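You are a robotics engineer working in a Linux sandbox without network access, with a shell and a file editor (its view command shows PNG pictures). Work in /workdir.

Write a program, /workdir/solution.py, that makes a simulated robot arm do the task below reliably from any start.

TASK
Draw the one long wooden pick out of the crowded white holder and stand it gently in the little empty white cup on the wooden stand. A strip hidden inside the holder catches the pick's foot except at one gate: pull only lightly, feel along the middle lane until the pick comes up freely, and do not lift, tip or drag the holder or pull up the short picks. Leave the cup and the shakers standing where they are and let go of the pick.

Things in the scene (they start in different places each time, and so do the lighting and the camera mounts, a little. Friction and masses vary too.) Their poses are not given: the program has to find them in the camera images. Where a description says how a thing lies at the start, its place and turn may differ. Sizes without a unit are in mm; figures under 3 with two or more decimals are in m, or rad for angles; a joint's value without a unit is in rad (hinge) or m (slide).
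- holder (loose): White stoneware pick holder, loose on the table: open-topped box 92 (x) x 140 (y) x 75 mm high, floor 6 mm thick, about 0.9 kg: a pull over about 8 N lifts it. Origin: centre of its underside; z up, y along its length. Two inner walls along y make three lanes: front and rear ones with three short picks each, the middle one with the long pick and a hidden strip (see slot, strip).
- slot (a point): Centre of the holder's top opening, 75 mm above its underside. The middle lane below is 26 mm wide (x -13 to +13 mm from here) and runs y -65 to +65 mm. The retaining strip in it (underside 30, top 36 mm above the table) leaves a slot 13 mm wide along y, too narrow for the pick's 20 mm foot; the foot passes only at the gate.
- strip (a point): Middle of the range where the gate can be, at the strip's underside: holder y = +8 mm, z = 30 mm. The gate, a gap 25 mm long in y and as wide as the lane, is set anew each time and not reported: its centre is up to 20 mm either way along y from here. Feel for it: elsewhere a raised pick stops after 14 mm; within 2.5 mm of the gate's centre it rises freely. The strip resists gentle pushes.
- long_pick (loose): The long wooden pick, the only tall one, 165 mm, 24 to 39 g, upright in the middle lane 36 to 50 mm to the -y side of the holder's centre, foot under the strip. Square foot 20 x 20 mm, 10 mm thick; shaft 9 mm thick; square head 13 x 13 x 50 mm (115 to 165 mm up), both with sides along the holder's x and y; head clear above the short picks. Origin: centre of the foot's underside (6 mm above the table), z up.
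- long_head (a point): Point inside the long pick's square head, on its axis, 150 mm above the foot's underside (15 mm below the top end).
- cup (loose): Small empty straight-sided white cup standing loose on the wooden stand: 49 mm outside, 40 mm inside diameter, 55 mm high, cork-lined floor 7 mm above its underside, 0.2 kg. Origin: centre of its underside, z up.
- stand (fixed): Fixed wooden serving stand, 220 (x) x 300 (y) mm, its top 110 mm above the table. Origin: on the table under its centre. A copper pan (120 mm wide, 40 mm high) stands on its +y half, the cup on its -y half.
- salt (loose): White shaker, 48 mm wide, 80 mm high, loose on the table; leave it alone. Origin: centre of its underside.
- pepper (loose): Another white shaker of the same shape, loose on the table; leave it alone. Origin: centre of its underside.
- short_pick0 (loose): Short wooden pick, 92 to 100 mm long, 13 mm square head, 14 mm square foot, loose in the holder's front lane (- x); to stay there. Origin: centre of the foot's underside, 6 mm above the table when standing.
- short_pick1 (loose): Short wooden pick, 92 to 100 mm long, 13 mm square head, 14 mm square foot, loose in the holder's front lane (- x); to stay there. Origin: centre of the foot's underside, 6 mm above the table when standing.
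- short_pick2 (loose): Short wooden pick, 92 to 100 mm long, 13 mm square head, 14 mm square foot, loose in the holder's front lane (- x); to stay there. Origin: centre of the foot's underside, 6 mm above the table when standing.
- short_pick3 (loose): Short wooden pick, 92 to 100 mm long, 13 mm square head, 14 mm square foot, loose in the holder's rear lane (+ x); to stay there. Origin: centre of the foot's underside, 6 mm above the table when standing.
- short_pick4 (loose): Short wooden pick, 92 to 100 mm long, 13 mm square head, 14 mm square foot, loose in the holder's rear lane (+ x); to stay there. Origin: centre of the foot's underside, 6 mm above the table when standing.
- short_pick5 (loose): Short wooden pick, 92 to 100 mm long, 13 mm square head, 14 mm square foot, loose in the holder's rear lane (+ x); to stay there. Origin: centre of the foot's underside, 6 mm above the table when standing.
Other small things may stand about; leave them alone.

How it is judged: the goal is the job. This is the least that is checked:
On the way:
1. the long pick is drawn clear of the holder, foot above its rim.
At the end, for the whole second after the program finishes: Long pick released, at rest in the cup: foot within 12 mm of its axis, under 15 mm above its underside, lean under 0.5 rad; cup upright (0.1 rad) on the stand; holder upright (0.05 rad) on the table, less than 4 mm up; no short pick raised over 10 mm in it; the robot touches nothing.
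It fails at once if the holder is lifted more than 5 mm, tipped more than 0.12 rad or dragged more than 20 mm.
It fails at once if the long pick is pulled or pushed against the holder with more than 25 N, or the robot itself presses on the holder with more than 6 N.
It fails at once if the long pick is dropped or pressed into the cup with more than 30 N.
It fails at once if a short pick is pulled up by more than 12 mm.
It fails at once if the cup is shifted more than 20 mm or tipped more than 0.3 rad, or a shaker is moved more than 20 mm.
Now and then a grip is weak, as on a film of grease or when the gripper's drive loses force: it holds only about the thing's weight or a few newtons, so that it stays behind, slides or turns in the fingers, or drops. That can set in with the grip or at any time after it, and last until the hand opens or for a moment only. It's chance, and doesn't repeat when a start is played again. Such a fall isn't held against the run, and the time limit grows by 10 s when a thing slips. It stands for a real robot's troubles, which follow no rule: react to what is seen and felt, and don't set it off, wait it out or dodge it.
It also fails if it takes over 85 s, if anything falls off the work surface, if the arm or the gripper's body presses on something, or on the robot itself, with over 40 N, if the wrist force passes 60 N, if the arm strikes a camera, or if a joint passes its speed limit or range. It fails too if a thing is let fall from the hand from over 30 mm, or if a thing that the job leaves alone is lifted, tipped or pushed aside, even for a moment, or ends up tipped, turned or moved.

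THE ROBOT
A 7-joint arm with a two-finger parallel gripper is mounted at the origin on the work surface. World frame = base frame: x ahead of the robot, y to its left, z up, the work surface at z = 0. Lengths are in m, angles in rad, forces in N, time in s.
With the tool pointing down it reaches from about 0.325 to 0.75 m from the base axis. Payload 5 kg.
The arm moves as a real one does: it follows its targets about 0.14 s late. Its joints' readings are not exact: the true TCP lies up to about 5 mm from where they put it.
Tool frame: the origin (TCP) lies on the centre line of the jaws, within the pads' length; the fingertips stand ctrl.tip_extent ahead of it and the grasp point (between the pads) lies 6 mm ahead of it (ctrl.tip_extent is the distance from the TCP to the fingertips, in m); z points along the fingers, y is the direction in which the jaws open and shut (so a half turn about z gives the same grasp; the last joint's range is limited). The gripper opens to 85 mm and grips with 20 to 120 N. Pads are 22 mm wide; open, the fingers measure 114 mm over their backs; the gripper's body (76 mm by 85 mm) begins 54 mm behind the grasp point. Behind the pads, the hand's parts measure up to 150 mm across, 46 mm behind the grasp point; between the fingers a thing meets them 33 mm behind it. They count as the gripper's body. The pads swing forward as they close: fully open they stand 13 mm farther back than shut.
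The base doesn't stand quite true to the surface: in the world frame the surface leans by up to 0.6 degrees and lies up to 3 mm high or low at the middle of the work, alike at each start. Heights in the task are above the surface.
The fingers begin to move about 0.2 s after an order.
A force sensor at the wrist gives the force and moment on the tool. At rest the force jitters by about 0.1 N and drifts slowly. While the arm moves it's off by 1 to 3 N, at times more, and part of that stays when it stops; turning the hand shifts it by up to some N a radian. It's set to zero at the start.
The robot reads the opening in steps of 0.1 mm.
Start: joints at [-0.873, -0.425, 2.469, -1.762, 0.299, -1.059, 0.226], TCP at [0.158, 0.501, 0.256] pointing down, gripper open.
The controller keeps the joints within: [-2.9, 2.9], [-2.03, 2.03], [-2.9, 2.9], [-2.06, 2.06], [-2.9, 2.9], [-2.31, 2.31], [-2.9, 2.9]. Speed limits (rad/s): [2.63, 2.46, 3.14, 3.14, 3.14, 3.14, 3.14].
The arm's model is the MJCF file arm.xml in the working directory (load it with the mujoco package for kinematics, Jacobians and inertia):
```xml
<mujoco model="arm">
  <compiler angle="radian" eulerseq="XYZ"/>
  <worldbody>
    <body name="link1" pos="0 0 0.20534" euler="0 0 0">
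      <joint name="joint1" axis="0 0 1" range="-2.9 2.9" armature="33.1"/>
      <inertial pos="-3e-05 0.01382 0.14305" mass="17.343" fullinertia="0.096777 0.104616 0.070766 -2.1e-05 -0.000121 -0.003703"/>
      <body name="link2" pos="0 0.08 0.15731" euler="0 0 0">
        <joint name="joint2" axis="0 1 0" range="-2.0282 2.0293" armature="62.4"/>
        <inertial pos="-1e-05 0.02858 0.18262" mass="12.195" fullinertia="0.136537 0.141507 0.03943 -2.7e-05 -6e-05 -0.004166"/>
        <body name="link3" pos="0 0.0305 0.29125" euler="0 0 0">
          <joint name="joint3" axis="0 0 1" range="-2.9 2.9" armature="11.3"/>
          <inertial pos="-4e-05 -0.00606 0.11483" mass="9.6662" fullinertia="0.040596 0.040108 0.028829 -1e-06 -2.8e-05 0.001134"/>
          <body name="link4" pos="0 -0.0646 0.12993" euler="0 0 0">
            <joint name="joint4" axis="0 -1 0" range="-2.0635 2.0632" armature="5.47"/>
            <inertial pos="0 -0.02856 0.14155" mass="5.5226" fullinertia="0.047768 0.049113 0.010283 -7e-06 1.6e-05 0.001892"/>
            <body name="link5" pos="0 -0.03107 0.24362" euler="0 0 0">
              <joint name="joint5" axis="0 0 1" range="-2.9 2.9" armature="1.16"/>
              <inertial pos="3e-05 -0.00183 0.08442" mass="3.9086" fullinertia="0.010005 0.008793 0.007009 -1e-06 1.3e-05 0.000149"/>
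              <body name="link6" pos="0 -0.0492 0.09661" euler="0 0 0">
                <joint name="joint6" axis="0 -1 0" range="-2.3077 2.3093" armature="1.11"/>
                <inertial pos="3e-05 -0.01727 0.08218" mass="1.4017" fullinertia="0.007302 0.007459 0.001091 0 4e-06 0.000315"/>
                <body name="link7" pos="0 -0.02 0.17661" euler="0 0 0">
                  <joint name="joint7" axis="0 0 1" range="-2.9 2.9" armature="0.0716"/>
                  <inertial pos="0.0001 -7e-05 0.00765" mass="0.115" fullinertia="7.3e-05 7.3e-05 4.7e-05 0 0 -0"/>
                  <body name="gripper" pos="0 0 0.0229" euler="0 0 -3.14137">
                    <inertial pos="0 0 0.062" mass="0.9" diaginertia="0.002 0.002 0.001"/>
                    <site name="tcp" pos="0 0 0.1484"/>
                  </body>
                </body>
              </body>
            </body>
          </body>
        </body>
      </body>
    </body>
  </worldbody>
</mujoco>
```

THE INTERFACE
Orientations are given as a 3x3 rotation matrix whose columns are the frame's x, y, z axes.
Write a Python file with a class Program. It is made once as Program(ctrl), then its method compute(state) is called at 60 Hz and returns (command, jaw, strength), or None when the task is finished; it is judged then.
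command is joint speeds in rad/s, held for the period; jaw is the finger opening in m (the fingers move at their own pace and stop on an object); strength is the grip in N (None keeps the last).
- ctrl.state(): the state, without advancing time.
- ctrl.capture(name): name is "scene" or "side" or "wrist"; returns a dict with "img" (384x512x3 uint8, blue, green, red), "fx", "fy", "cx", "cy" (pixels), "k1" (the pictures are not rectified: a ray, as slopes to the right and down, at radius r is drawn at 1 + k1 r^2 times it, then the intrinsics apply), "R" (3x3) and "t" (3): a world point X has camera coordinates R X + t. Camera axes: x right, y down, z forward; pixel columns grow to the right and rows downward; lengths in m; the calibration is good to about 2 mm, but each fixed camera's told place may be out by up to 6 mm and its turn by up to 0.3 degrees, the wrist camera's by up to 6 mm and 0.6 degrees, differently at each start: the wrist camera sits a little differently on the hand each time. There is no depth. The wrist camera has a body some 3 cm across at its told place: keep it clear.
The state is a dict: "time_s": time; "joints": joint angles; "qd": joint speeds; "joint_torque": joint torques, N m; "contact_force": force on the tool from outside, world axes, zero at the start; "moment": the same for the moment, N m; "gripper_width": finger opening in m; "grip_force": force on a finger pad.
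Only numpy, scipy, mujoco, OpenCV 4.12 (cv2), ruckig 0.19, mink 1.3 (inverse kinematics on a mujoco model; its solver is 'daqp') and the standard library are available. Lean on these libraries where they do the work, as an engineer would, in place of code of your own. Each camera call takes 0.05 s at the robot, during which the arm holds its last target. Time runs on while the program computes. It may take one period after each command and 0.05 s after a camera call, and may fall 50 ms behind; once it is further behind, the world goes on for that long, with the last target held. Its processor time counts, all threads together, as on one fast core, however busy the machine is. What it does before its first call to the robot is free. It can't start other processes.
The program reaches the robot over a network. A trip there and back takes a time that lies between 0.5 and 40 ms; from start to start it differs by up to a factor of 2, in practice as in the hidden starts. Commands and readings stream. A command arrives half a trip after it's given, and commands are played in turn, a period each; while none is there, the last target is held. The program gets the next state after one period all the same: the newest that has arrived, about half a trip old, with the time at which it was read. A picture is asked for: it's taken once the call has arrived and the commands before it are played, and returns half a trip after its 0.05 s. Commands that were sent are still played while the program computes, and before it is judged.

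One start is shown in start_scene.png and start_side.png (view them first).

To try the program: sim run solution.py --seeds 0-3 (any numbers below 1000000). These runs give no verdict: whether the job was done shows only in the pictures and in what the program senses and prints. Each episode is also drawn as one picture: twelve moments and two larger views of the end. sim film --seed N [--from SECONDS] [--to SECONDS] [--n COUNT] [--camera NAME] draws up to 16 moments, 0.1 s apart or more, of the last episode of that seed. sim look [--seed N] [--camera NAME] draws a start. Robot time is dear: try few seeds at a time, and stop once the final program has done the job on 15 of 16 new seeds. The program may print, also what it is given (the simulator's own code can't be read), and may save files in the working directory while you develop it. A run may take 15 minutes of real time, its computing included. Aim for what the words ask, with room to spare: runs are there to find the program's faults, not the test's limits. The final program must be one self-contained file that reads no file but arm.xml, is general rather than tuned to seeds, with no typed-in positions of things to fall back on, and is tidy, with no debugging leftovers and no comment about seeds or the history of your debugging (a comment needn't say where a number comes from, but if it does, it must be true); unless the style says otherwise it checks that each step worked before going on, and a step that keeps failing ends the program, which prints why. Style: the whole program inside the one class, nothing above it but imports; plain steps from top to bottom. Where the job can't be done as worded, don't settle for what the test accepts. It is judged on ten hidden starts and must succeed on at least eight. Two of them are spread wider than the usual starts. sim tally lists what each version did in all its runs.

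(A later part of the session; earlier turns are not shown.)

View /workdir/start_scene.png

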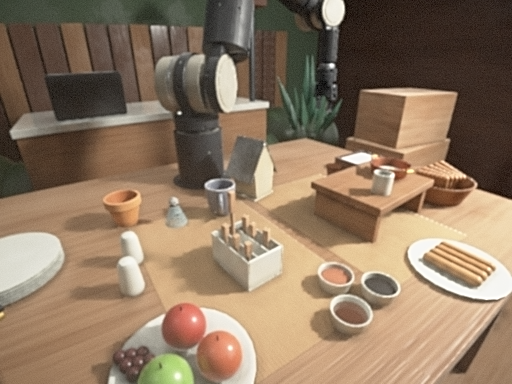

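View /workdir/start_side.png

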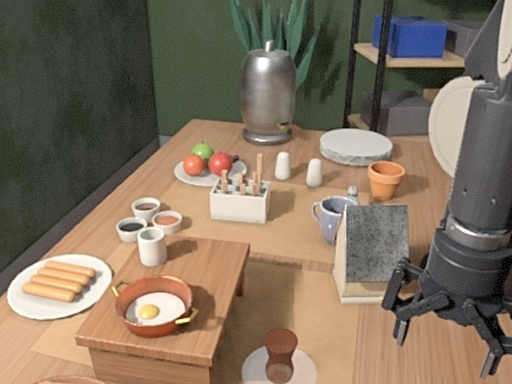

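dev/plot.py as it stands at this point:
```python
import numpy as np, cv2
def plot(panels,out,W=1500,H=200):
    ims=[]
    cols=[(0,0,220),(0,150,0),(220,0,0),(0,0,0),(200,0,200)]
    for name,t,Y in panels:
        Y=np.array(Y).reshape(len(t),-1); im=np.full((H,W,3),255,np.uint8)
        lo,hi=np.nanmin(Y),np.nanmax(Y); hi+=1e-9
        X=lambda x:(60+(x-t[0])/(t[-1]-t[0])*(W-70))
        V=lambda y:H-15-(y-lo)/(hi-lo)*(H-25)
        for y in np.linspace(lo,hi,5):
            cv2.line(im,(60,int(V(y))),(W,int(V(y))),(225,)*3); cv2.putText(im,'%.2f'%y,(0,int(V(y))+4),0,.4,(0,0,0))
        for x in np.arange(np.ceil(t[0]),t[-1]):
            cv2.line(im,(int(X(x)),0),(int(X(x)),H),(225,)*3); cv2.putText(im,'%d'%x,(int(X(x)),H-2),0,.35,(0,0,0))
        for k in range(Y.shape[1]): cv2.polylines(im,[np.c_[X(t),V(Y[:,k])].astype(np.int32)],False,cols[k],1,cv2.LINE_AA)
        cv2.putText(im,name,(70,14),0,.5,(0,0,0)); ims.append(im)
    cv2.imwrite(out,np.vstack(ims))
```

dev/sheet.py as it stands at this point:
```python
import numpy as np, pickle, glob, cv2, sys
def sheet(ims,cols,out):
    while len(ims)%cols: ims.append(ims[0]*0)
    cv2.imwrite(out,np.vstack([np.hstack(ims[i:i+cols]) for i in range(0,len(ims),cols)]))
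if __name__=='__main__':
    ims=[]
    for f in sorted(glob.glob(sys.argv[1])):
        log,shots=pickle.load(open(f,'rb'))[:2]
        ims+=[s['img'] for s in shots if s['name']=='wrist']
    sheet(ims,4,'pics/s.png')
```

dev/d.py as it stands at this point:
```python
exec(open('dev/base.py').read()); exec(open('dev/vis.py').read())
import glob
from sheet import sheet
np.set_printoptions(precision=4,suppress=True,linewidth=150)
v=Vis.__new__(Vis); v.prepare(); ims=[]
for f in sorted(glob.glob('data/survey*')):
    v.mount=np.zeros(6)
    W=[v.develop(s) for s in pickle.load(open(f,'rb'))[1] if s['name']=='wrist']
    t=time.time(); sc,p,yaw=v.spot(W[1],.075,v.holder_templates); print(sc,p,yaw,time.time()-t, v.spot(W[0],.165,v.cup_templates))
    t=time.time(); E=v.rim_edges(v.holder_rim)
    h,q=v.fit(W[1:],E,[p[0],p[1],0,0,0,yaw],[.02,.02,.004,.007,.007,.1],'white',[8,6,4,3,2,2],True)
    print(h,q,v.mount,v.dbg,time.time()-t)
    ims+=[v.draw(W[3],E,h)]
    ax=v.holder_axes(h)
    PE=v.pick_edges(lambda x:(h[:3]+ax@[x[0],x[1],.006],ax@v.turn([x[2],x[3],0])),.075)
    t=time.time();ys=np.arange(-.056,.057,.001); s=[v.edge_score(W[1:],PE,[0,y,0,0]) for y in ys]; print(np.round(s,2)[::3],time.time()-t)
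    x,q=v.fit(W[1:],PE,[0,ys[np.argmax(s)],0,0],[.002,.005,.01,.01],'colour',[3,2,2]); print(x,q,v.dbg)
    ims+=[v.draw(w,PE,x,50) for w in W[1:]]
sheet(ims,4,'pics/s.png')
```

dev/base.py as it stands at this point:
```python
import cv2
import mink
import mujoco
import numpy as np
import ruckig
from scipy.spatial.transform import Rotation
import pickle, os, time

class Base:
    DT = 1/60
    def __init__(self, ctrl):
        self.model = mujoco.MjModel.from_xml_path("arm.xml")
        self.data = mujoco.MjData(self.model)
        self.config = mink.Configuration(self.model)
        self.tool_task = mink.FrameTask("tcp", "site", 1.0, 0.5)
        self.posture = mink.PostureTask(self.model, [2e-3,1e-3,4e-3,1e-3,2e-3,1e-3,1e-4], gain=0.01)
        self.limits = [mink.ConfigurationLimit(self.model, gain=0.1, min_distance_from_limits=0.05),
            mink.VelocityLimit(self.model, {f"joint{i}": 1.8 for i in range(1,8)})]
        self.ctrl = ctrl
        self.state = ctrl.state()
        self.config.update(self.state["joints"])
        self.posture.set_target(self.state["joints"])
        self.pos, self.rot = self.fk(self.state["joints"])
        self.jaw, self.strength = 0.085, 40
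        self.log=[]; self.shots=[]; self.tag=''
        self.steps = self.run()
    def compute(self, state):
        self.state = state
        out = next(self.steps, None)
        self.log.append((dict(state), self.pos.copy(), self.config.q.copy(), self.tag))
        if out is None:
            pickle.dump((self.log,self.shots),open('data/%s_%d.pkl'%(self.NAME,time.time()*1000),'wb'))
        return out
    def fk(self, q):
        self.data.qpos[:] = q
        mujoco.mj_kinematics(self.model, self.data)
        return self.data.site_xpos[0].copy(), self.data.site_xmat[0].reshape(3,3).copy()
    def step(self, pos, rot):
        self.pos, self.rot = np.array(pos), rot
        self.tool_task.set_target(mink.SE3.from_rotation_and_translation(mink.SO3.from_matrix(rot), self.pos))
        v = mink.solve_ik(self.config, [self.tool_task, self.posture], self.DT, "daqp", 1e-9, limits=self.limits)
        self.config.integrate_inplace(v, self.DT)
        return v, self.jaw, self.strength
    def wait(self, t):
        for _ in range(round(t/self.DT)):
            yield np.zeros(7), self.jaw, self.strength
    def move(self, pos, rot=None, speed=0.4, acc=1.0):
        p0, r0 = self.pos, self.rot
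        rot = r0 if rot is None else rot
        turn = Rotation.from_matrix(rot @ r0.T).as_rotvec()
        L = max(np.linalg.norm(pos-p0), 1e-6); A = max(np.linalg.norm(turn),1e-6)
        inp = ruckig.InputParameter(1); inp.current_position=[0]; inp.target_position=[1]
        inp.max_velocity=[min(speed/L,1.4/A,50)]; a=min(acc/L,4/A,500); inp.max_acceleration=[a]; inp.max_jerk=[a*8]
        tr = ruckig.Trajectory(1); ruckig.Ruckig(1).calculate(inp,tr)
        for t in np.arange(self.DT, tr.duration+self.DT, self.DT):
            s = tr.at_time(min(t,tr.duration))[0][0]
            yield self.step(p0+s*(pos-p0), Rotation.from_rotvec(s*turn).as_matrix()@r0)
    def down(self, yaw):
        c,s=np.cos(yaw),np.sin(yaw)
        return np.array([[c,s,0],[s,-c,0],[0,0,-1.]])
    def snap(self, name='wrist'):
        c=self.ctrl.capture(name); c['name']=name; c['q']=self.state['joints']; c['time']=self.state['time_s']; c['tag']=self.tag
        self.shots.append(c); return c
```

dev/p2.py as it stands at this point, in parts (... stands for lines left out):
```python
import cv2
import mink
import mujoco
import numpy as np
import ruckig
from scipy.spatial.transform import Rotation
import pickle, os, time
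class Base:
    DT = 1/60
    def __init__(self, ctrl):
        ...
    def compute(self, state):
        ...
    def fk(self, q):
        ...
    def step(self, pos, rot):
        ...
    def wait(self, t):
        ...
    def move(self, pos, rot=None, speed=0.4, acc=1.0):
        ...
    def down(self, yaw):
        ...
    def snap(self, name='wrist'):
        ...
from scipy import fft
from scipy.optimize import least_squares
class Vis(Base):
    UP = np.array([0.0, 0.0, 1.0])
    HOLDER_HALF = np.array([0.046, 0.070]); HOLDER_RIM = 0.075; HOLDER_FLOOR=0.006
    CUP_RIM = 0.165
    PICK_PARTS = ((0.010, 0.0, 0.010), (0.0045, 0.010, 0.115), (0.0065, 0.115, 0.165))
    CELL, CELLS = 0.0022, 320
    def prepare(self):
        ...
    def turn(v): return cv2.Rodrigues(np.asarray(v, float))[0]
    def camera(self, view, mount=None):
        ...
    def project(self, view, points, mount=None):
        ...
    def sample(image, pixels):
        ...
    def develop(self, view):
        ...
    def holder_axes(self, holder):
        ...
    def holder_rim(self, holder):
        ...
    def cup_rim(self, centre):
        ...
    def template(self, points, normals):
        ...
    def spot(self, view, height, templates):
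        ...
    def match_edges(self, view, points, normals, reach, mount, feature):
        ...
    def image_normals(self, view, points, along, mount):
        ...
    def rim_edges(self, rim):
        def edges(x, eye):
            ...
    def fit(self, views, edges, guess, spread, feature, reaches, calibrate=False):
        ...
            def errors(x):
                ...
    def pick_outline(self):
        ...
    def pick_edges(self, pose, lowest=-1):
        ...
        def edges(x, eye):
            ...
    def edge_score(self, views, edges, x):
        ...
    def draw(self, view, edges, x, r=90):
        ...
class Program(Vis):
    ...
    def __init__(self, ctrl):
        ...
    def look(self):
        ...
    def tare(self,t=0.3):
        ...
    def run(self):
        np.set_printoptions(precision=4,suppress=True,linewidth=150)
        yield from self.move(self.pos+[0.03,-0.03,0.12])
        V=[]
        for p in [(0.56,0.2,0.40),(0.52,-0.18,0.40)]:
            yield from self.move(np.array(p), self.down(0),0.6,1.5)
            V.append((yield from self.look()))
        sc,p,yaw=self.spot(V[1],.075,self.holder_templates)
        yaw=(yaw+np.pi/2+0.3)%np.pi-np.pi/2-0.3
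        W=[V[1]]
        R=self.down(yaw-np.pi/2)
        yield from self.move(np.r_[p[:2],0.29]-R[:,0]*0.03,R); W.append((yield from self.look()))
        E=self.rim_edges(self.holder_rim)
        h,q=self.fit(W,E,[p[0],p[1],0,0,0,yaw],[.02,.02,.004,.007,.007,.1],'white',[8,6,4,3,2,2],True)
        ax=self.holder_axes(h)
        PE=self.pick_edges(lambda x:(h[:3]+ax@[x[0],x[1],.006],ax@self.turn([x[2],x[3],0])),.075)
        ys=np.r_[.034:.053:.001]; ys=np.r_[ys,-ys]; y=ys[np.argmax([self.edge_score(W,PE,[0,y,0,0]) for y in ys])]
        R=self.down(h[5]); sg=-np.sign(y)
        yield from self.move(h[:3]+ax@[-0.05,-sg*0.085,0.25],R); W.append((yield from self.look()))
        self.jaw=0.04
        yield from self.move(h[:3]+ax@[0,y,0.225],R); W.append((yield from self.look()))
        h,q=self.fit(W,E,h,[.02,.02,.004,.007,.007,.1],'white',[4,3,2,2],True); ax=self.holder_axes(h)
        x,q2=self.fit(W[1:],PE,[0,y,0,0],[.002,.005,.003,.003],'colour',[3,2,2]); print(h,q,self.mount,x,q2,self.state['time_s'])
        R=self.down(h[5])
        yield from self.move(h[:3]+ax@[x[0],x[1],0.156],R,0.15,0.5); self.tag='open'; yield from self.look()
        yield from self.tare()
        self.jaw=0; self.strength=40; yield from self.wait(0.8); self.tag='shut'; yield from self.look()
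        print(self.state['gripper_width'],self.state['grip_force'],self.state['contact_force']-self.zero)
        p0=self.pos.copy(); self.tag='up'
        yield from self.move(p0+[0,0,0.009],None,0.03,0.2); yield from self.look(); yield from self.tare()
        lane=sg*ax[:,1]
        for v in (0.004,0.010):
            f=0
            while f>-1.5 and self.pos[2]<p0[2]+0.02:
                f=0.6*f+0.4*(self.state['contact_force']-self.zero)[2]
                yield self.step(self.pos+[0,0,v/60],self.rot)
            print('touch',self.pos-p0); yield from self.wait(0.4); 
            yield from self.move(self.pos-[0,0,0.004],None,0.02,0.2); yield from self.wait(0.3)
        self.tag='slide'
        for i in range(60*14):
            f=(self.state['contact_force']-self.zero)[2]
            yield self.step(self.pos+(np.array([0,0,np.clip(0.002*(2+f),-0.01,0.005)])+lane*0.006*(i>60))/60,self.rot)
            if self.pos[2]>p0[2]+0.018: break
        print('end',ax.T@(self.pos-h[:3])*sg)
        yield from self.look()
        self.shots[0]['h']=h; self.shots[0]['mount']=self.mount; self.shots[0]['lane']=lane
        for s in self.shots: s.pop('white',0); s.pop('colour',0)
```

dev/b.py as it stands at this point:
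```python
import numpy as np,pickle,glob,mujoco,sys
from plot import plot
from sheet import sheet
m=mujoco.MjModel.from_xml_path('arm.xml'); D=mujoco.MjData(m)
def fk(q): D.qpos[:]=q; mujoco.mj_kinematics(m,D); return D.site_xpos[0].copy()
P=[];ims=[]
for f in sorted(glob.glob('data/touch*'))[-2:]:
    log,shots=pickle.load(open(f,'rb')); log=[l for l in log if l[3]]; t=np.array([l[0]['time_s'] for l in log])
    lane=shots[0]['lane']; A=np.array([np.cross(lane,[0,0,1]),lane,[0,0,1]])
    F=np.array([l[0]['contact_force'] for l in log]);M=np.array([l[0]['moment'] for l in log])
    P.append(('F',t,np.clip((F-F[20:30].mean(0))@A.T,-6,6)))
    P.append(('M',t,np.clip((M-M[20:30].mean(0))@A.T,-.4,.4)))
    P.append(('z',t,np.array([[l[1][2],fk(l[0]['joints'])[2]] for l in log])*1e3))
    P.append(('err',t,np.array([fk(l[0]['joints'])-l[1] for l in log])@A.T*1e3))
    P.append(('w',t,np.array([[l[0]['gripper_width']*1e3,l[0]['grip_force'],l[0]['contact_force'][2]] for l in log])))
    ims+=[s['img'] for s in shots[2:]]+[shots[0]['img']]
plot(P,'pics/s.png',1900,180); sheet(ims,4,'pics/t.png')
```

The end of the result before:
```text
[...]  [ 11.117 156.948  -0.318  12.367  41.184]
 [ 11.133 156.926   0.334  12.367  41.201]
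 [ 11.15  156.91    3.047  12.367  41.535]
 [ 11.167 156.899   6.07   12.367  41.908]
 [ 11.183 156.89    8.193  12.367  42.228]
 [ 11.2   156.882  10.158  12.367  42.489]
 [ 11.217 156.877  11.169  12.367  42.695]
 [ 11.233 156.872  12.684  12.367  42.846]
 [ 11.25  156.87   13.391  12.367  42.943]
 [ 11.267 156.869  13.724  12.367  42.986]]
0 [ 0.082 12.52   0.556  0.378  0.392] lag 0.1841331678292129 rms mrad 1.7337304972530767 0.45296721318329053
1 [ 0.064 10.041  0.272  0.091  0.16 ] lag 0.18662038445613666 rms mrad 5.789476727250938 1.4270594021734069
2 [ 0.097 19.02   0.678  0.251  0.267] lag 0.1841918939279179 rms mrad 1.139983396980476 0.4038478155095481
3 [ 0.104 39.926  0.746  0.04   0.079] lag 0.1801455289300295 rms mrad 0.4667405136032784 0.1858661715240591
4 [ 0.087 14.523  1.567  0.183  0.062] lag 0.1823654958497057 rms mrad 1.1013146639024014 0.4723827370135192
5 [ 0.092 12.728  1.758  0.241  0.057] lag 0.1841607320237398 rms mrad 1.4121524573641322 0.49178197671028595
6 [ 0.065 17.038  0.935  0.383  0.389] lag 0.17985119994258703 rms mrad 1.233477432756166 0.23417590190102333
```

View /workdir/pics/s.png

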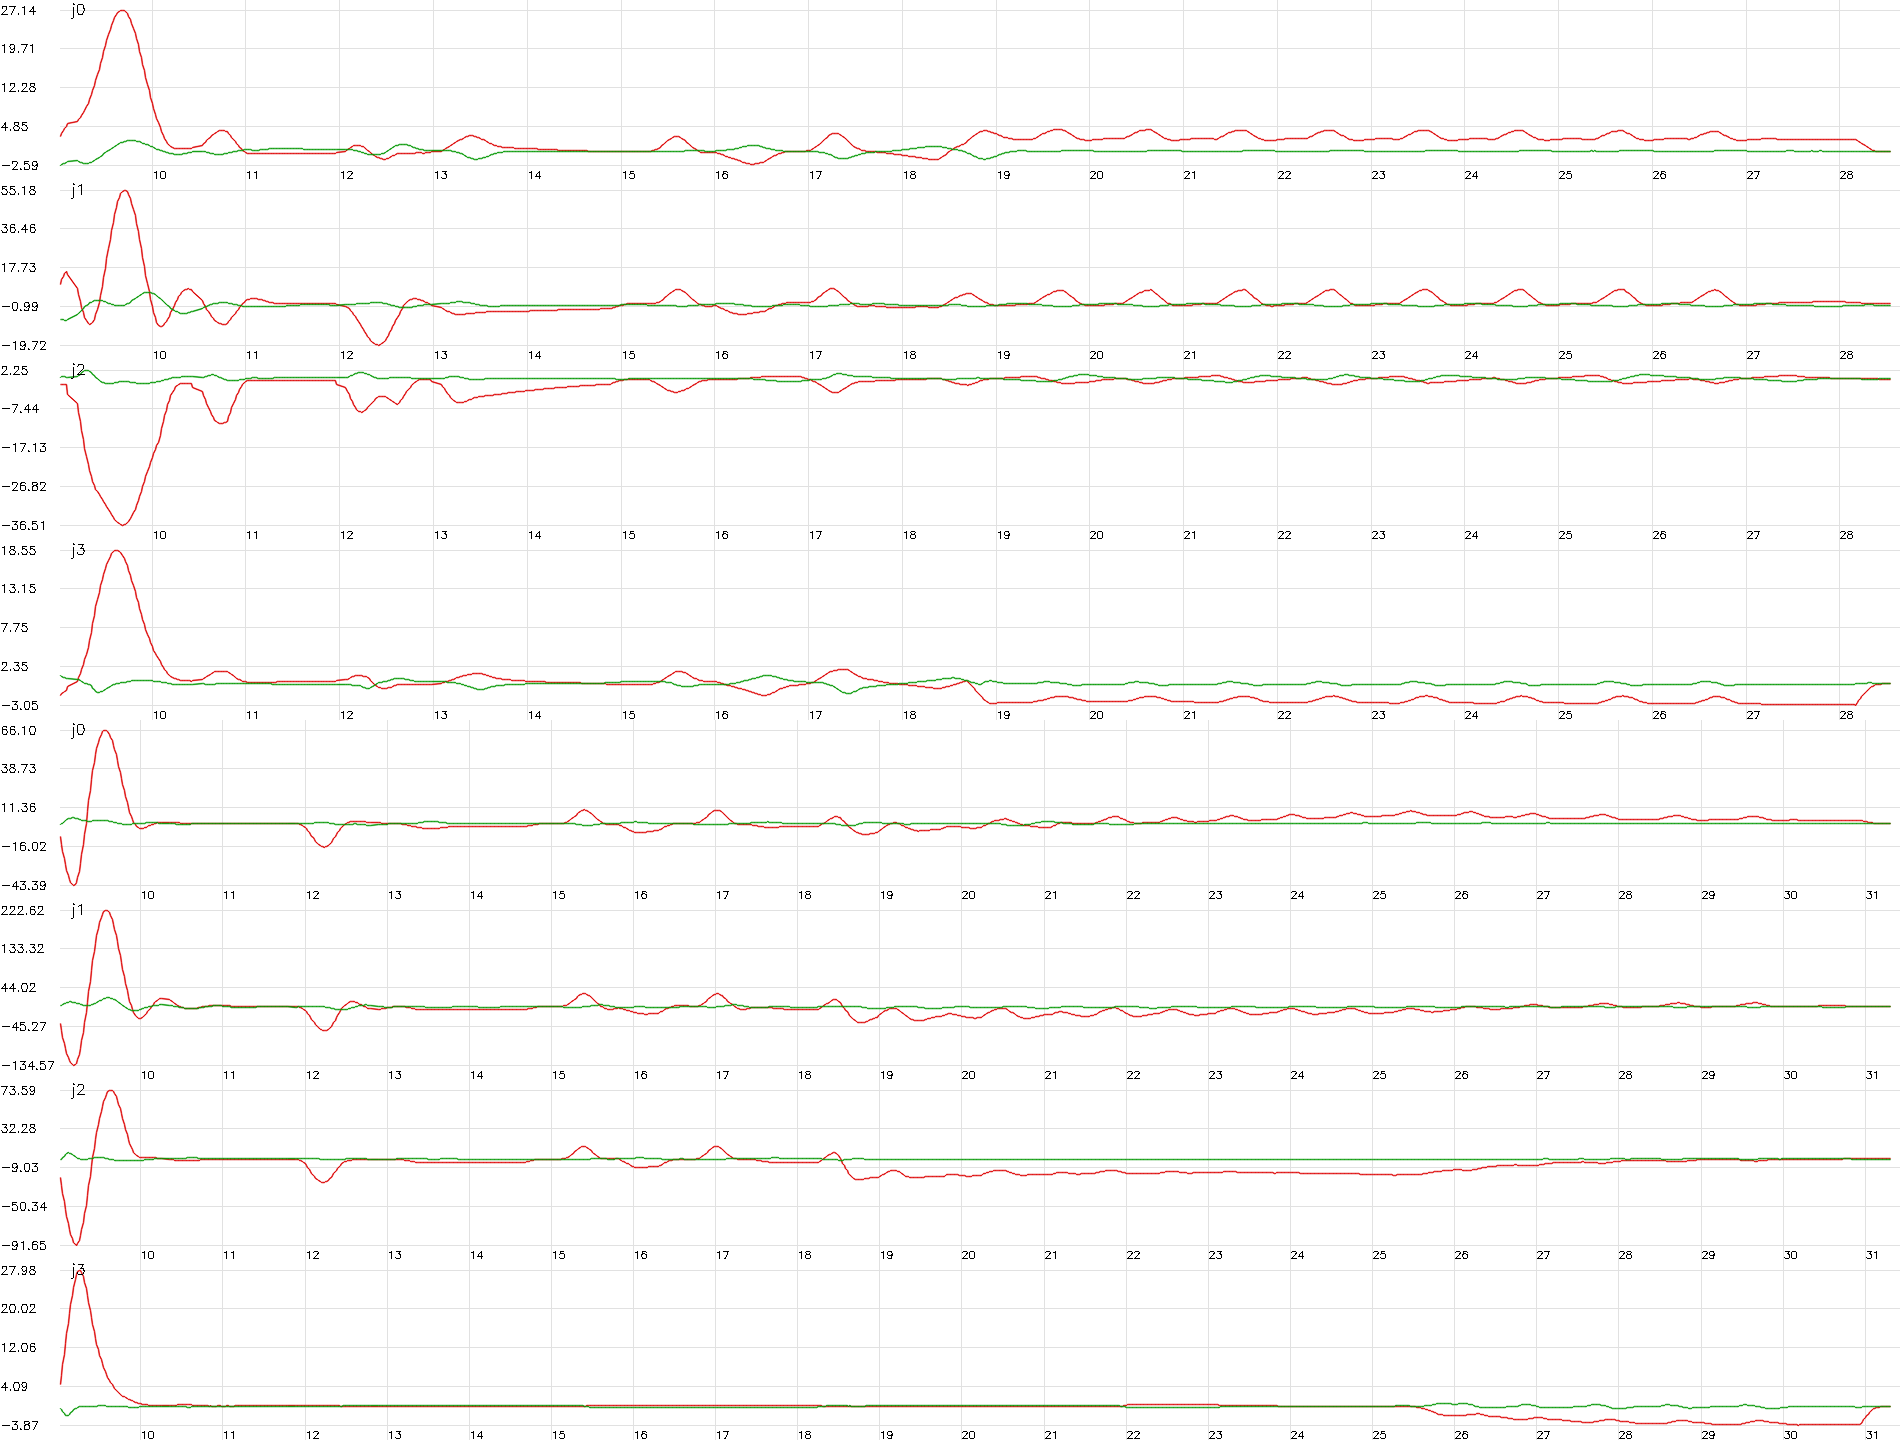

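```bash
cd /workdir; cat > dev/f.py <<'E'
import numpy as np,mujoco
from scipy.optimize import least_squares
from scipy.spatial.transform import Rotation as Ro
np.set_printoptions(precision=3,suppress=True,linewidth=170)
m=mujoco.MjModel.from_xml_path('arm.xml'); D=mujoco.MjData(m)
def fk(q): D.qpos[:]=q; mujoco.mj_kinematics(m,D); return D.site_xpos[0].copy(),D.site_xmat[0].reshape(3,3).copy()
def down(y): c,s=np.cos(y),np.sin(y); return np.array([[c,s,0],[s,-c,0],[0,0,-1.]])
def ik(p,R,q3=0):
    def r(q): a,b=fk(q); return np.r_[a-p,Ro.from_matrix(b@R.T).as_rotvec(),.01*(q[2]-q3)]
    s=least_squares(r,[0,.4,0,-1.5,0,-1.2,0],bounds=(m.jnt_range[:,0]+.03,m.jnt_range[:,1]-.03)); return s.x,np.abs(s.fun[:6]).max()
for z in (.03,.156,.27,.42):
    for r in (.33,.37,.41,.5,.6,.7,.75): print(z,r,*ik([r,0,z],down(0)))
q0=np.array([-0.873, -0.425, 2.469, -1.762, 0.299, -1.059, 0.226]);q1=ik([.47,.26,.42],down(0.5))[0];print(q1)
for s in np.linspace(0,1,11): p,R=fk(q0+s*(q1-q0)); print(p,R[:,2],D.xpos[4],D.xpos[6])
E
python dev/f.py
```

```text
0.03 0.33 [ 0.443  0.81  -0.438 -2.033  0.759 -0.463 -0.573] 0.00028190081752155205
0.03 0.37 [ 0.296  0.731 -0.211 -2.033  0.358 -0.412 -0.192] 0.00011176149454800166
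0.03 0.41 [ 0.133  0.687 -0.    -2.033  0.    -0.422  0.133] 2.9108119914411645e-08
0.03 0.5 [ 0.109  0.799 -0.    -1.732  0.    -0.611  0.109] 1.736266685981036e-11
0.03 0.6 [ 0.091  0.957  0.    -1.345 -0.    -0.839  0.091] 4.804761211545216e-11
0.03 0.7 [ 0.078  1.182  0.    -0.827 -0.    -1.133  0.078] 1.4794505139199827e-13
0.03 0.75 [ 0.073  1.383  0.    -0.375 -0.    -1.383  0.072] 6.950008746135251e-10
0.156 0.33 [ 0.514  0.447 -0.441 -2.033  0.284 -0.719 -0.106] 0.0003604316413836628
0.156 0.37 [ 0.243  0.383 -0.12  -2.033  0.067 -0.729  0.082] 9.668373660992602e-05
0.156 0.41 [ 0.133  0.414 -0.    -1.957  0.    -0.77   0.133] 3.383183011518298e-09
0.156 0.5 [ 0.109  0.579 -0.    -1.662  0.    -0.901  0.109] 2.4066164530955312e-11
0.156 0.6 [ 0.091  0.78   0.    -1.274 -0.    -1.088  0.091] 4.395719561926329e-10
0.156 0.7 [ 0.078  1.047  0.    -0.729 -0.    -1.366  0.078] 3.057354987668486e-13
0.156 0.75 [ 0.073  1.366  0.    -0.042 -0.    -1.734  0.072] 1.777932889888284e-12
0.27 0.33 [ 0.166  0.066 -0.    -2.011  0.    -1.064  0.165] 1.886886286664199e-11
0.27 0.37 [ 0.147  0.158 -0.    -1.905  0.    -1.079  0.147] 4.1604222302396543e-10
0.27 0.41 [ 0.133  0.246 -0.    -1.792  0.    -1.104  0.133] 1.039534355536896e-12
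0.27 0.5 [ 0.109  0.443  0.    -1.504 -0.    -1.194  0.109] 2.269691233501745e-12
0.27 0.6 [ 0.091  0.681  0.    -1.104 -0.    -1.357  0.091] 5.369659874700245e-13
0.27 0.7 [ 0.078  1.023  0.    -0.442 -0.    -1.677  0.078] 1.6699732905117032e-11
0.27 0.75 [-0.203  1.041  1.248 -0.423 -1.062 -1.925  0.225] 0.005962585679176957
0.42 0.33 [ 0.166 -0.034 -0.    -1.651 -0.    -1.525  0.165] 4.708571010848776e-13
0.42 0.37 [ 0.147  0.062 -0.    -1.553  0.    -1.526  0.147] 3.1930653692896573e-13
0.42 0.41 [ 0.133  0.158 -0.    -1.444  0.    -1.539  0.133] 2.868166486154613e-12
0.42 0.5 [ 0.109  0.382  0.    -1.146 -0.    -1.613  0.109] 1.2759291741619327e-12
0.42 0.6 [ 0.091  0.686  0.    -0.65  -0.    -1.806  0.091] 2.377601207955619e-09
0.42 0.7 [-0.316  0.875  1.625 -0.471 -1.252 -2.197  0.279] 0.013790058338700062
0.42 0.75 [-0.335  0.935  1.774 -0.485 -1.408 -2.199  0.271] 0.04848309247390792
[ 0.607  0.483  0.    -0.993 -0.    -1.666  0.106]
[0.158 0.501 0.256] [ 0. -0. -1.] [0.035 0.208 0.763] [0.138 0.502 0.604]
[0.183 0.53  0.338] [ 0.026  0.138 -0.99 ] [0.032 0.171 0.777] [0.154 0.485 0.682]
[0.212 0.539 0.411] [ 0.036  0.254 -0.967] [0.037 0.138 0.786] [0.18  0.455 0.747]
[0.248 0.53  0.468] [ 0.036  0.341 -0.939] [0.049 0.11  0.789] [0.216 0.417 0.796]
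[0.289 0.509 0.503] [ 0.029  0.396 -0.918] [0.066 0.09  0.787] [0.261 0.378 0.825]
[0.333 0.478 0.515] [ 0.02   0.416 -0.909] [0.084 0.079 0.782] [0.309 0.341 0.835]
[0.376 0.441 0.507] [ 0.009  0.403 -0.915] [0.103 0.076 0.774] [0.356 0.311 0.829]
[0.412 0.4   0.484] [-0.002  0.353 -0.936] [0.119 0.083 0.765] [0.397 0.289 0.814]
[0.44  0.355 0.455] [-0.011  0.268 -0.963] [0.131 0.098 0.756] [0.43  0.275 0.794]
[0.459 0.307 0.431] [-0.012  0.149 -0.989] [0.136 0.121 0.746] [0.45  0.271 0.777]
[0.47 0.26 0.42] [ 0. -0. -1.] [0.135 0.149 0.736] [0.459 0.276 0.768]
```

```bash
cd /workdir; python - <<'E'
b=open('dev/base.py').read()
b=b.replace('[2e-3,1e-3,4e-3,1e-3,2e-3,1e-3,1e-4], gain=0.01','[0,0,0.01,0,0,0,0], gain=0.05').replace('self.posture.set_target(self.state["joints"])','self.posture.set_target(np.zeros(7))')
b+='''
    def unfold(self, q):
        inp = ruckig.InputParameter(7); inp.current_position=list(self.config.q); inp.target_position=list(q)
        inp.max_velocity=[2.0]*7; inp.max_acceleration=[4]*7; inp.max_jerk=[12]*7; inp.synchronization=ruckig.Synchronization.Phase
        tr = ruckig.Trajectory(7); ruckig.Ruckig(7).calculate(inp,tr)
        for t in np.arange(self.DT, tr.duration+self.DT, self.DT):
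            n=np.array(tr.at_time(min(t,tr.duration))[0]); v=(n-self.config.q)/self.DT; self.config.update(n)
            yield v,self.jaw,self.strength
        self.pos,self.rot=self.fk(self.config.q)
    def glide(self,pos,T):
        p0=self.pos.copy(); n=round(T*60)
        for s in np.arange(1,n+1)/n: yield self.step(p0+(pos-p0)*s**3*(10-15*s+6*s*s),self.rot)
'''
open('dev/base.py','w').write(b)
p=open('dev/p2.py').read(); p=p[p.index('class Program'):]
p=p.replace("yield from self.move(self.pos+[0.03,-0.03,0.12])","yield from self.unfold([ 0.45,0.48,0,-0.993,0,-1.666,0.106])").replace("[(0.56,0.2,0.40),(0.52,-0.18,0.40)]","[(0.52,-0.18,0.40)]").replace("V[1]","V[0]")
i=p.index("        yield from self.move(h[:3]+ax@[x[0],x[1],0.156]"); j=p.index("        print('end'")
p=p[:i]+'''        self.jaw=0.026
        yield from self.glide(h[:3]+ax@[x[0],x[1],0.155],1.3); self.tag='open'; yield from self.tare()
        self.jaw=0; self.strength=20; z0=None
        for i in range(45):
            yield self.step(self.pos+[0,0,min(i/8,1)*0.005/60],self.rot)
            if z0 is None and self.state['grip_force']>8: z0=self.fk(self.state['joints'])[0]
        lane=sg*ax[:,1]; print('z0',z0-h[:3], self.state['gripper_width'])
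        p0=h[:3]+ax@[0,-sg*0.028,0]; p0[2]=z0[2]
        yield from self.glide(p0+[0,0,0.0128],1.4); yield from self.tare()
        def force(): return -(self.state['contact_force']-self.zero)[2]
        for v in (0.0006,0.0003):
            f=0
            while f<0.7 and self.pos[2]<p0[2]+0.02:
                f=0.5*f+0.5*force()
                yield self.step(self.pos+[0,0,v/60],self.rot)
            print('touch',self.pos-p0,self.fk(self.state['joints'])[0]-p0); yield from self.wait(0.6)
            yield from self.glide(self.pos-[0,0,0.0005],0.6)
        self.tag='slide'; f=0
        for i in range(60*17):
            f=0.5*f+0.5*force()
            yield self.step(self.pos+(np.array([0,0,0.00008*(2.5-f)])+lane*0.004*min(1,i/60))/60,self.rot)
            if self.pos[2]>p0[2]+0.016 or abs((self.state['contact_force']-self.zero)@lane)>2.5: break
'''+p[j:]
open('dev/p3body.py','w').write(p)
E
cat dev/base.py dev/vis.py dev/p3body.py > dev/p3.py; sim run dev/p3.py --seeds 0-1
cat > dev/b.py <<'E'
import numpy as np,pickle,glob,mujoco,sys
from plot import plot
m=mujoco.MjModel.from_xml_path('arm.xml'); D=mujoco.MjData(m)
def fk(q): D.qpos[:]=q; mujoco.mj_kinematics(m,D); return D.site_xpos[0].copy()
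P=[];ims=[]
for f in sorted(glob.glob('data/touch*'))[-2:]:
    log,shots=pickle.load(open(f,'rb')); log=[l for l in log if l[3]]; t=np.array([l[0]['time_s'] for l in log])
    lane=shots[0]['lane']; A=np.array([np.cross(lane,[0,0,1]),lane,[0,0,1]])
    F=np.array([l[0]['contact_force'] for l in log]);M=np.array([l[0]['moment'] for l in log])
    P.append(('F',t,np.clip((F-F[:15].mean(0))@A.T,-9,6)))
    P.append(('M',t,np.clip((M-M[:15].mean(0))@A.T,-.4,.4)))
    z=np.array([[l[1][2],fk(l[0]['joints'])[2]] for l in log])*1e3; z0=np.median(z)
    P.append(('z',t,np.clip(z-z0,-.8,.8)))
    P.append(('err',t,np.clip(np.array([fk(l[0]['joints'])-l[1] for l in log])@A.T*1e3,-1.5,1.5)))
    P.append(('qerr 1 2 4 6',t,np.clip(np.array([(l[0]['joints']-l[2])[[0,1,3,5]] for l in log])*1e3,-3,3)))
plot(P,'pics/s.png',1900,180)
E
python dev/b.py
```

View /workdir/pics/s.png

```text
seed 0: ran (36.28 s, 0.11 s of it while the program computed)
  peaks (forces smoothed over 0.04 s; joint_speed as a share of its limit): {'wrist_N': 6.58, 'joint_speed': 0.64}
  printed:
    [ 0.4285 -0.2003  0.0015  0.0023 -0.0026  0.6531] 0.9187935034802784 [-0.0007 -0.0013  0.0003  0.0077  0.003   0.0028] [-0.0007  0.0415 -0.0003 -0.0001] 0.7647058823529411 8.4083
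    z0 [-0.0261  0.0321  0.1552] 0.012665
    touch [0.     0.     0.0143] [-0.0002 -0.0001  0.0141]
    touch [0.     0.     0.0138] [-0.0002 -0.0001  0.0141]
    end [-0.0006  0.0379 -0.1698]
seed 1: ran (30.4 s)
  peaks (forces smoothed over 0.04 s; joint_speed as a share of its limit): {'wrist_N': 1.64, 'joint_speed': 0.64}
  printed:
    [ 0.519  -0.1494  0.0005  0.0011 -0.0012  0.392 ] 0.9324894514767933 [ 0.0064 -0.0005  0.0002  0.0076 -0.0043  0.0096] [-0.0001  0.0384 -0.0001  0.0003] 0.6481481481481481 8.4333
    z0 [-0.0149  0.0352  0.1551] 0.012962999999999999
    touch [0.   0.   0.02] [-0.0001 -0.0001  0.0197]
    touch [0.   0.   0.02] [-0.0001 -0.0001  0.0195]
    end [-0.0003 -0.0281 -0.1746]
seed 0 drawn, picture: /workdir/pics/film_10_0.png
seed 1 drawn, picture: /workdir/pics/film_10_1.png
2 run
```

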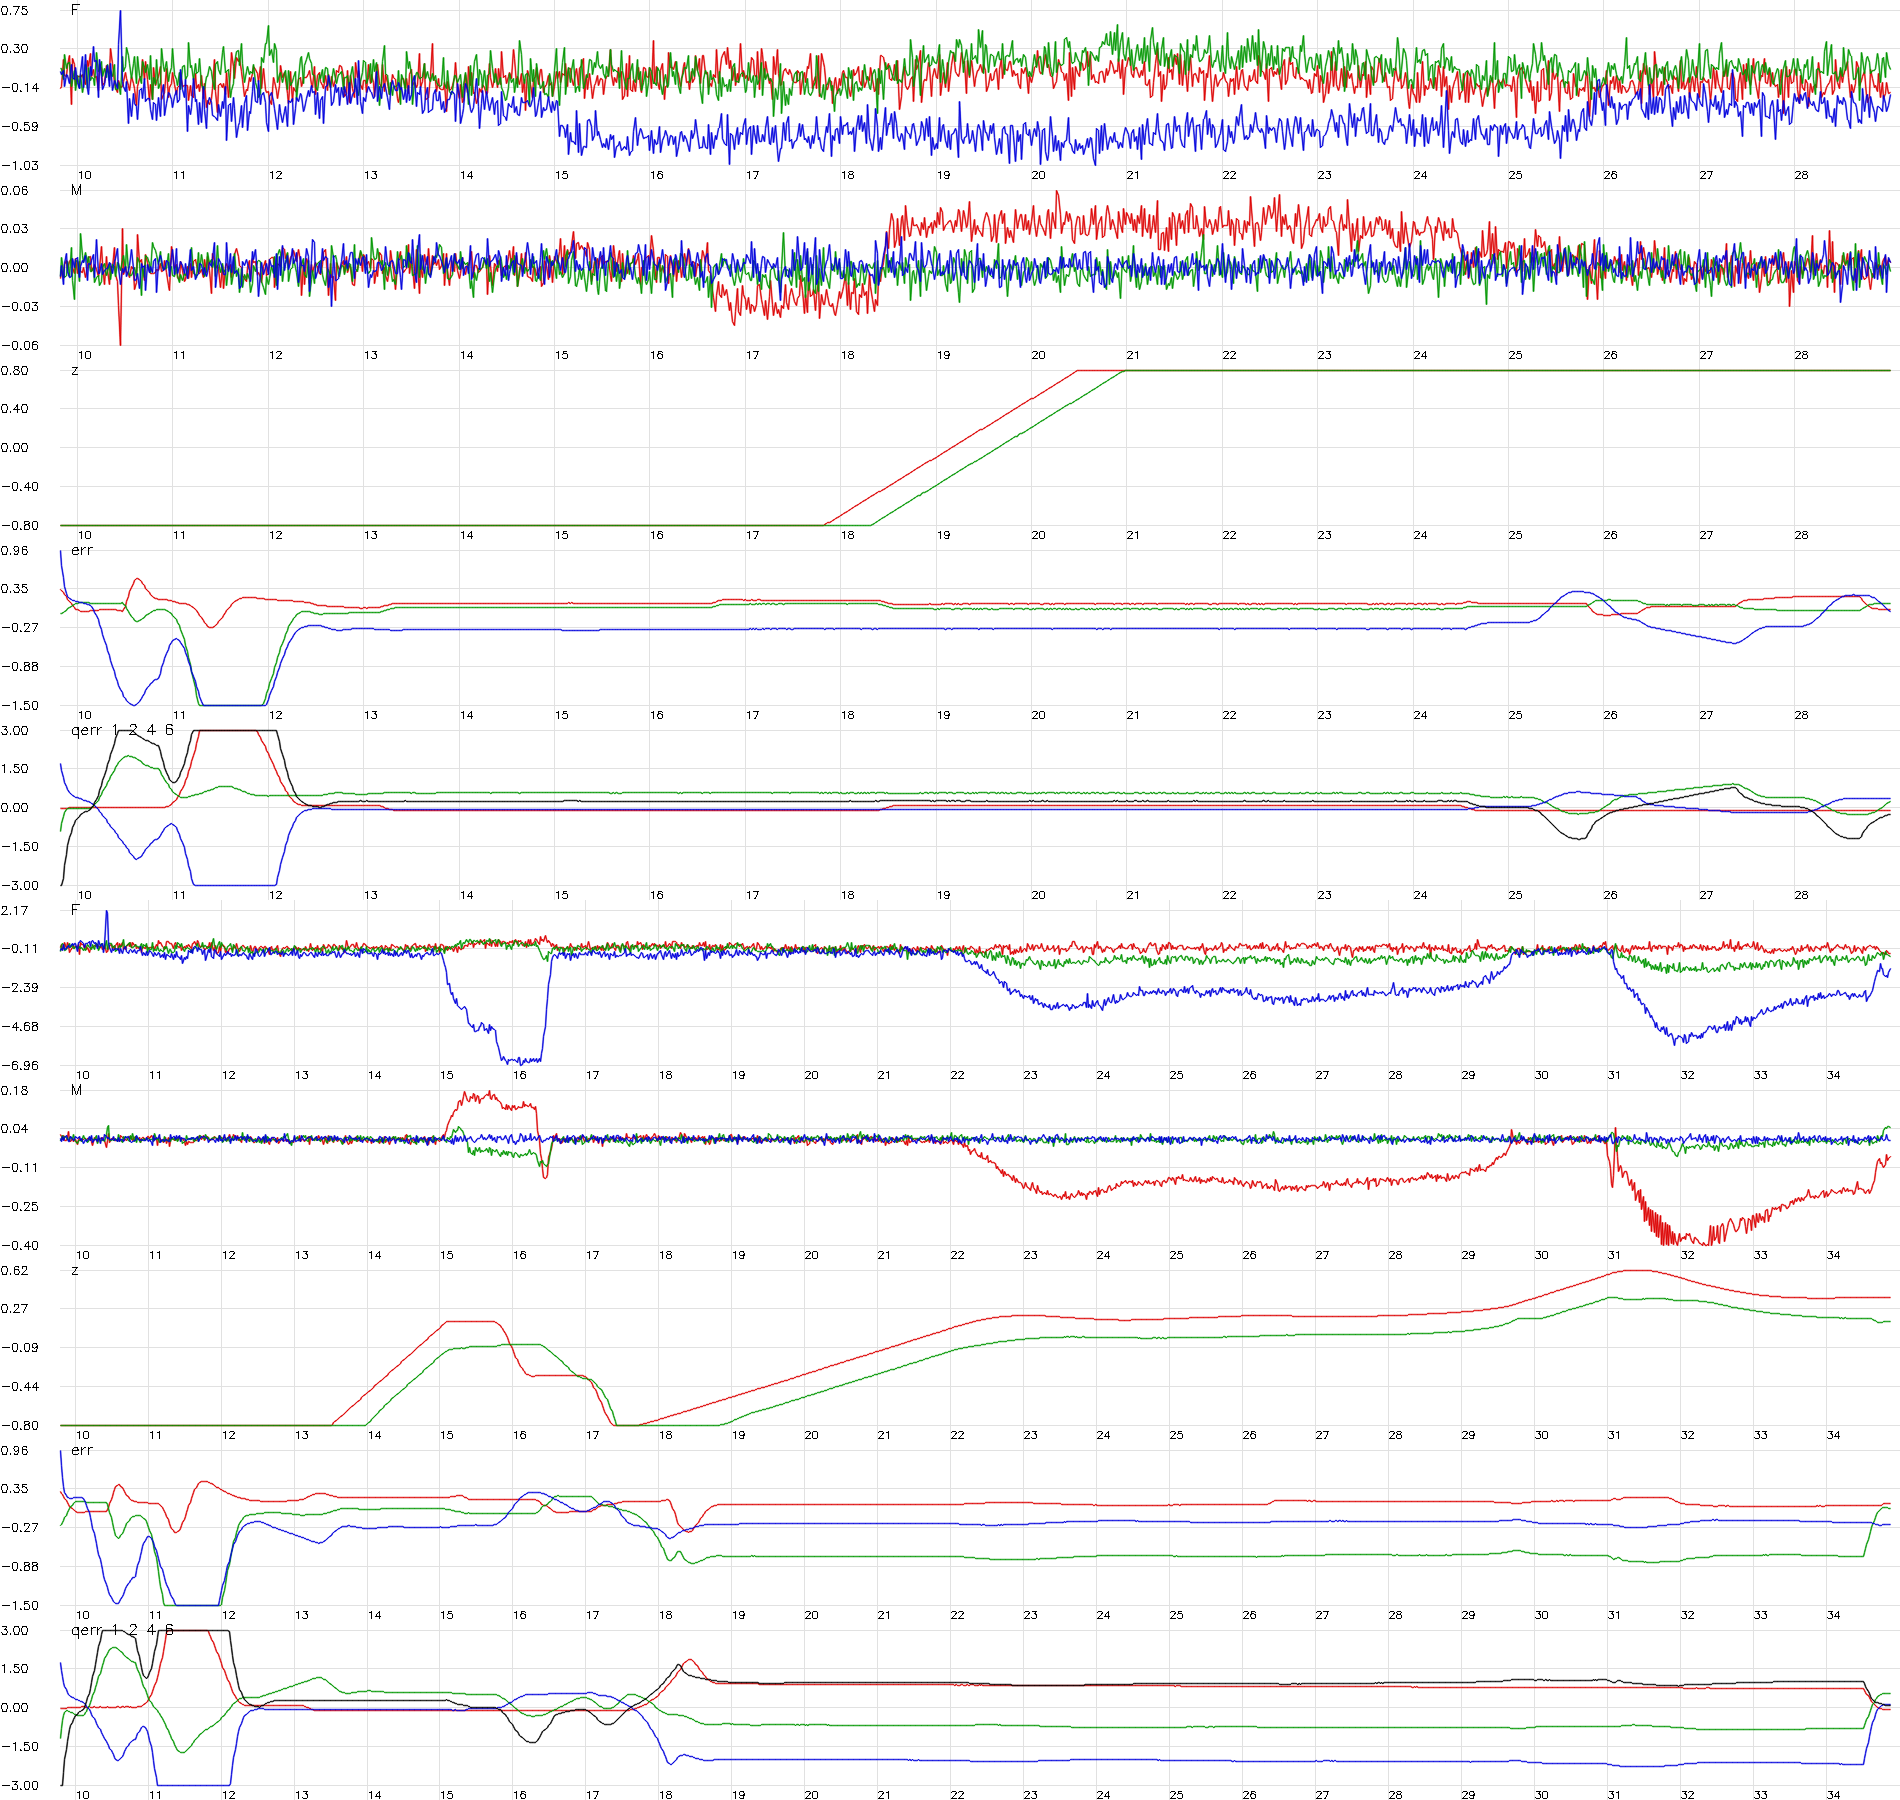

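```bash
cd /workdir; cat > dev/g.py <<'E'
import numpy as np,pickle,glob,cv2
from sheet import sheet
np.set_printoptions(precision=3,suppress=True,linewidth=170)
ims=[]
for f in sorted(glob.glob('data/touch*'))[-2:]:
    log,shots=pickle.load(open(f,'rb')); log=[l for l in log if l[3]]
    a=np.array([[l[0]['time_s'],l[0]['gripper_width']*1e3,l[0]['grip_force']] for l in log]); print(a[32:50].T); print(a[::60].T)
    ims.append(cv2.resize(shots[-1]['img'][120:384,100:364],None,fx=3,fy=3,interpolation=cv2.INTER_CUBIC))
sheet(ims,2,'pics/s.png')
E
python dev/g.py
```

View /workdir/pics/s.png

```text
[[10.35  10.367 10.383 10.4   10.417 10.433 10.45  10.467 10.483 10.5   10.517 10.533 10.55  10.567 10.583 10.6   10.617 10.633]
 [25.926 24.585 22.499 20.115 17.582 15.198 12.814 12.665 12.665 12.665 12.665 12.665 12.665 12.665 12.665 12.665 12.665 12.665]
 [ 0.     0.     0.     0.     0.     0.113  8.049 23.321 23.297 23.297 23.297 23.296 23.296 23.297 23.296 23.296 23.296 23.294]]
[[ 9.817 10.817 11.817 12.817 13.817 14.817 15.817 16.817 17.817 18.817 19.817 20.817 21.817 22.817 23.817 24.817 25.817 26.817 27.817 28.817]
 [25.926 12.963 12.963 12.963 12.963 12.963 12.963 12.963 12.963 12.963 12.963 12.963 12.963 12.963 12.963 12.963 12.963 12.963 12.963 12.963]
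 [ 0.     6.599  6.534  6.535  6.535  6.536  6.514  6.515  6.515  6.513  6.513  6.513  6.447  6.318  6.402  6.405  6.413  6.428  6.428  6.428]]
[[10.325 10.342 10.358 10.375 10.392 10.408 10.425 10.442 10.458 10.475 10.492 10.508 10.525 10.542 10.558 10.575 10.592 10.608]
 [25.926 24.585 22.499 20.115 17.582 15.198 12.814 12.665 12.665 12.665 12.665 12.665 12.665 12.665 12.665 12.665 12.665 12.665]
 [ 0.     0.     0.     0.     0.     0.     8.123 23.031 22.873 22.817 22.816 22.816 22.817 22.816 22.817 22.816 22.816 22.816]]
[[ 9.792 10.792 11.792 12.792 13.792 14.792 15.792 16.792 17.792 18.792 19.792 20.792 21.792 22.792 23.792 24.792 25.792 26.792 27.792 28.792 29.792 30.792 31.792
  32.792 33.792 34.792]
 [25.926 12.665 12.665 12.665 12.665 12.665 12.665 12.665 12.665 12.665 12.665 12.665 12.665 12.665 12.665 12.665 12.665 12.665 12.665 12.665 12.665 12.665 12.665
  12.665 12.665 12.665]
 [ 0.    22.816 22.813 22.813 22.814 22.814 22.092 22.772 22.773 22.772 22.771 22.771 22.771 22.481 22.318 22.372 22.393 22.389 22.393 22.435 22.768 22.767 22.17
  22.213 22.411 22.636]]
```

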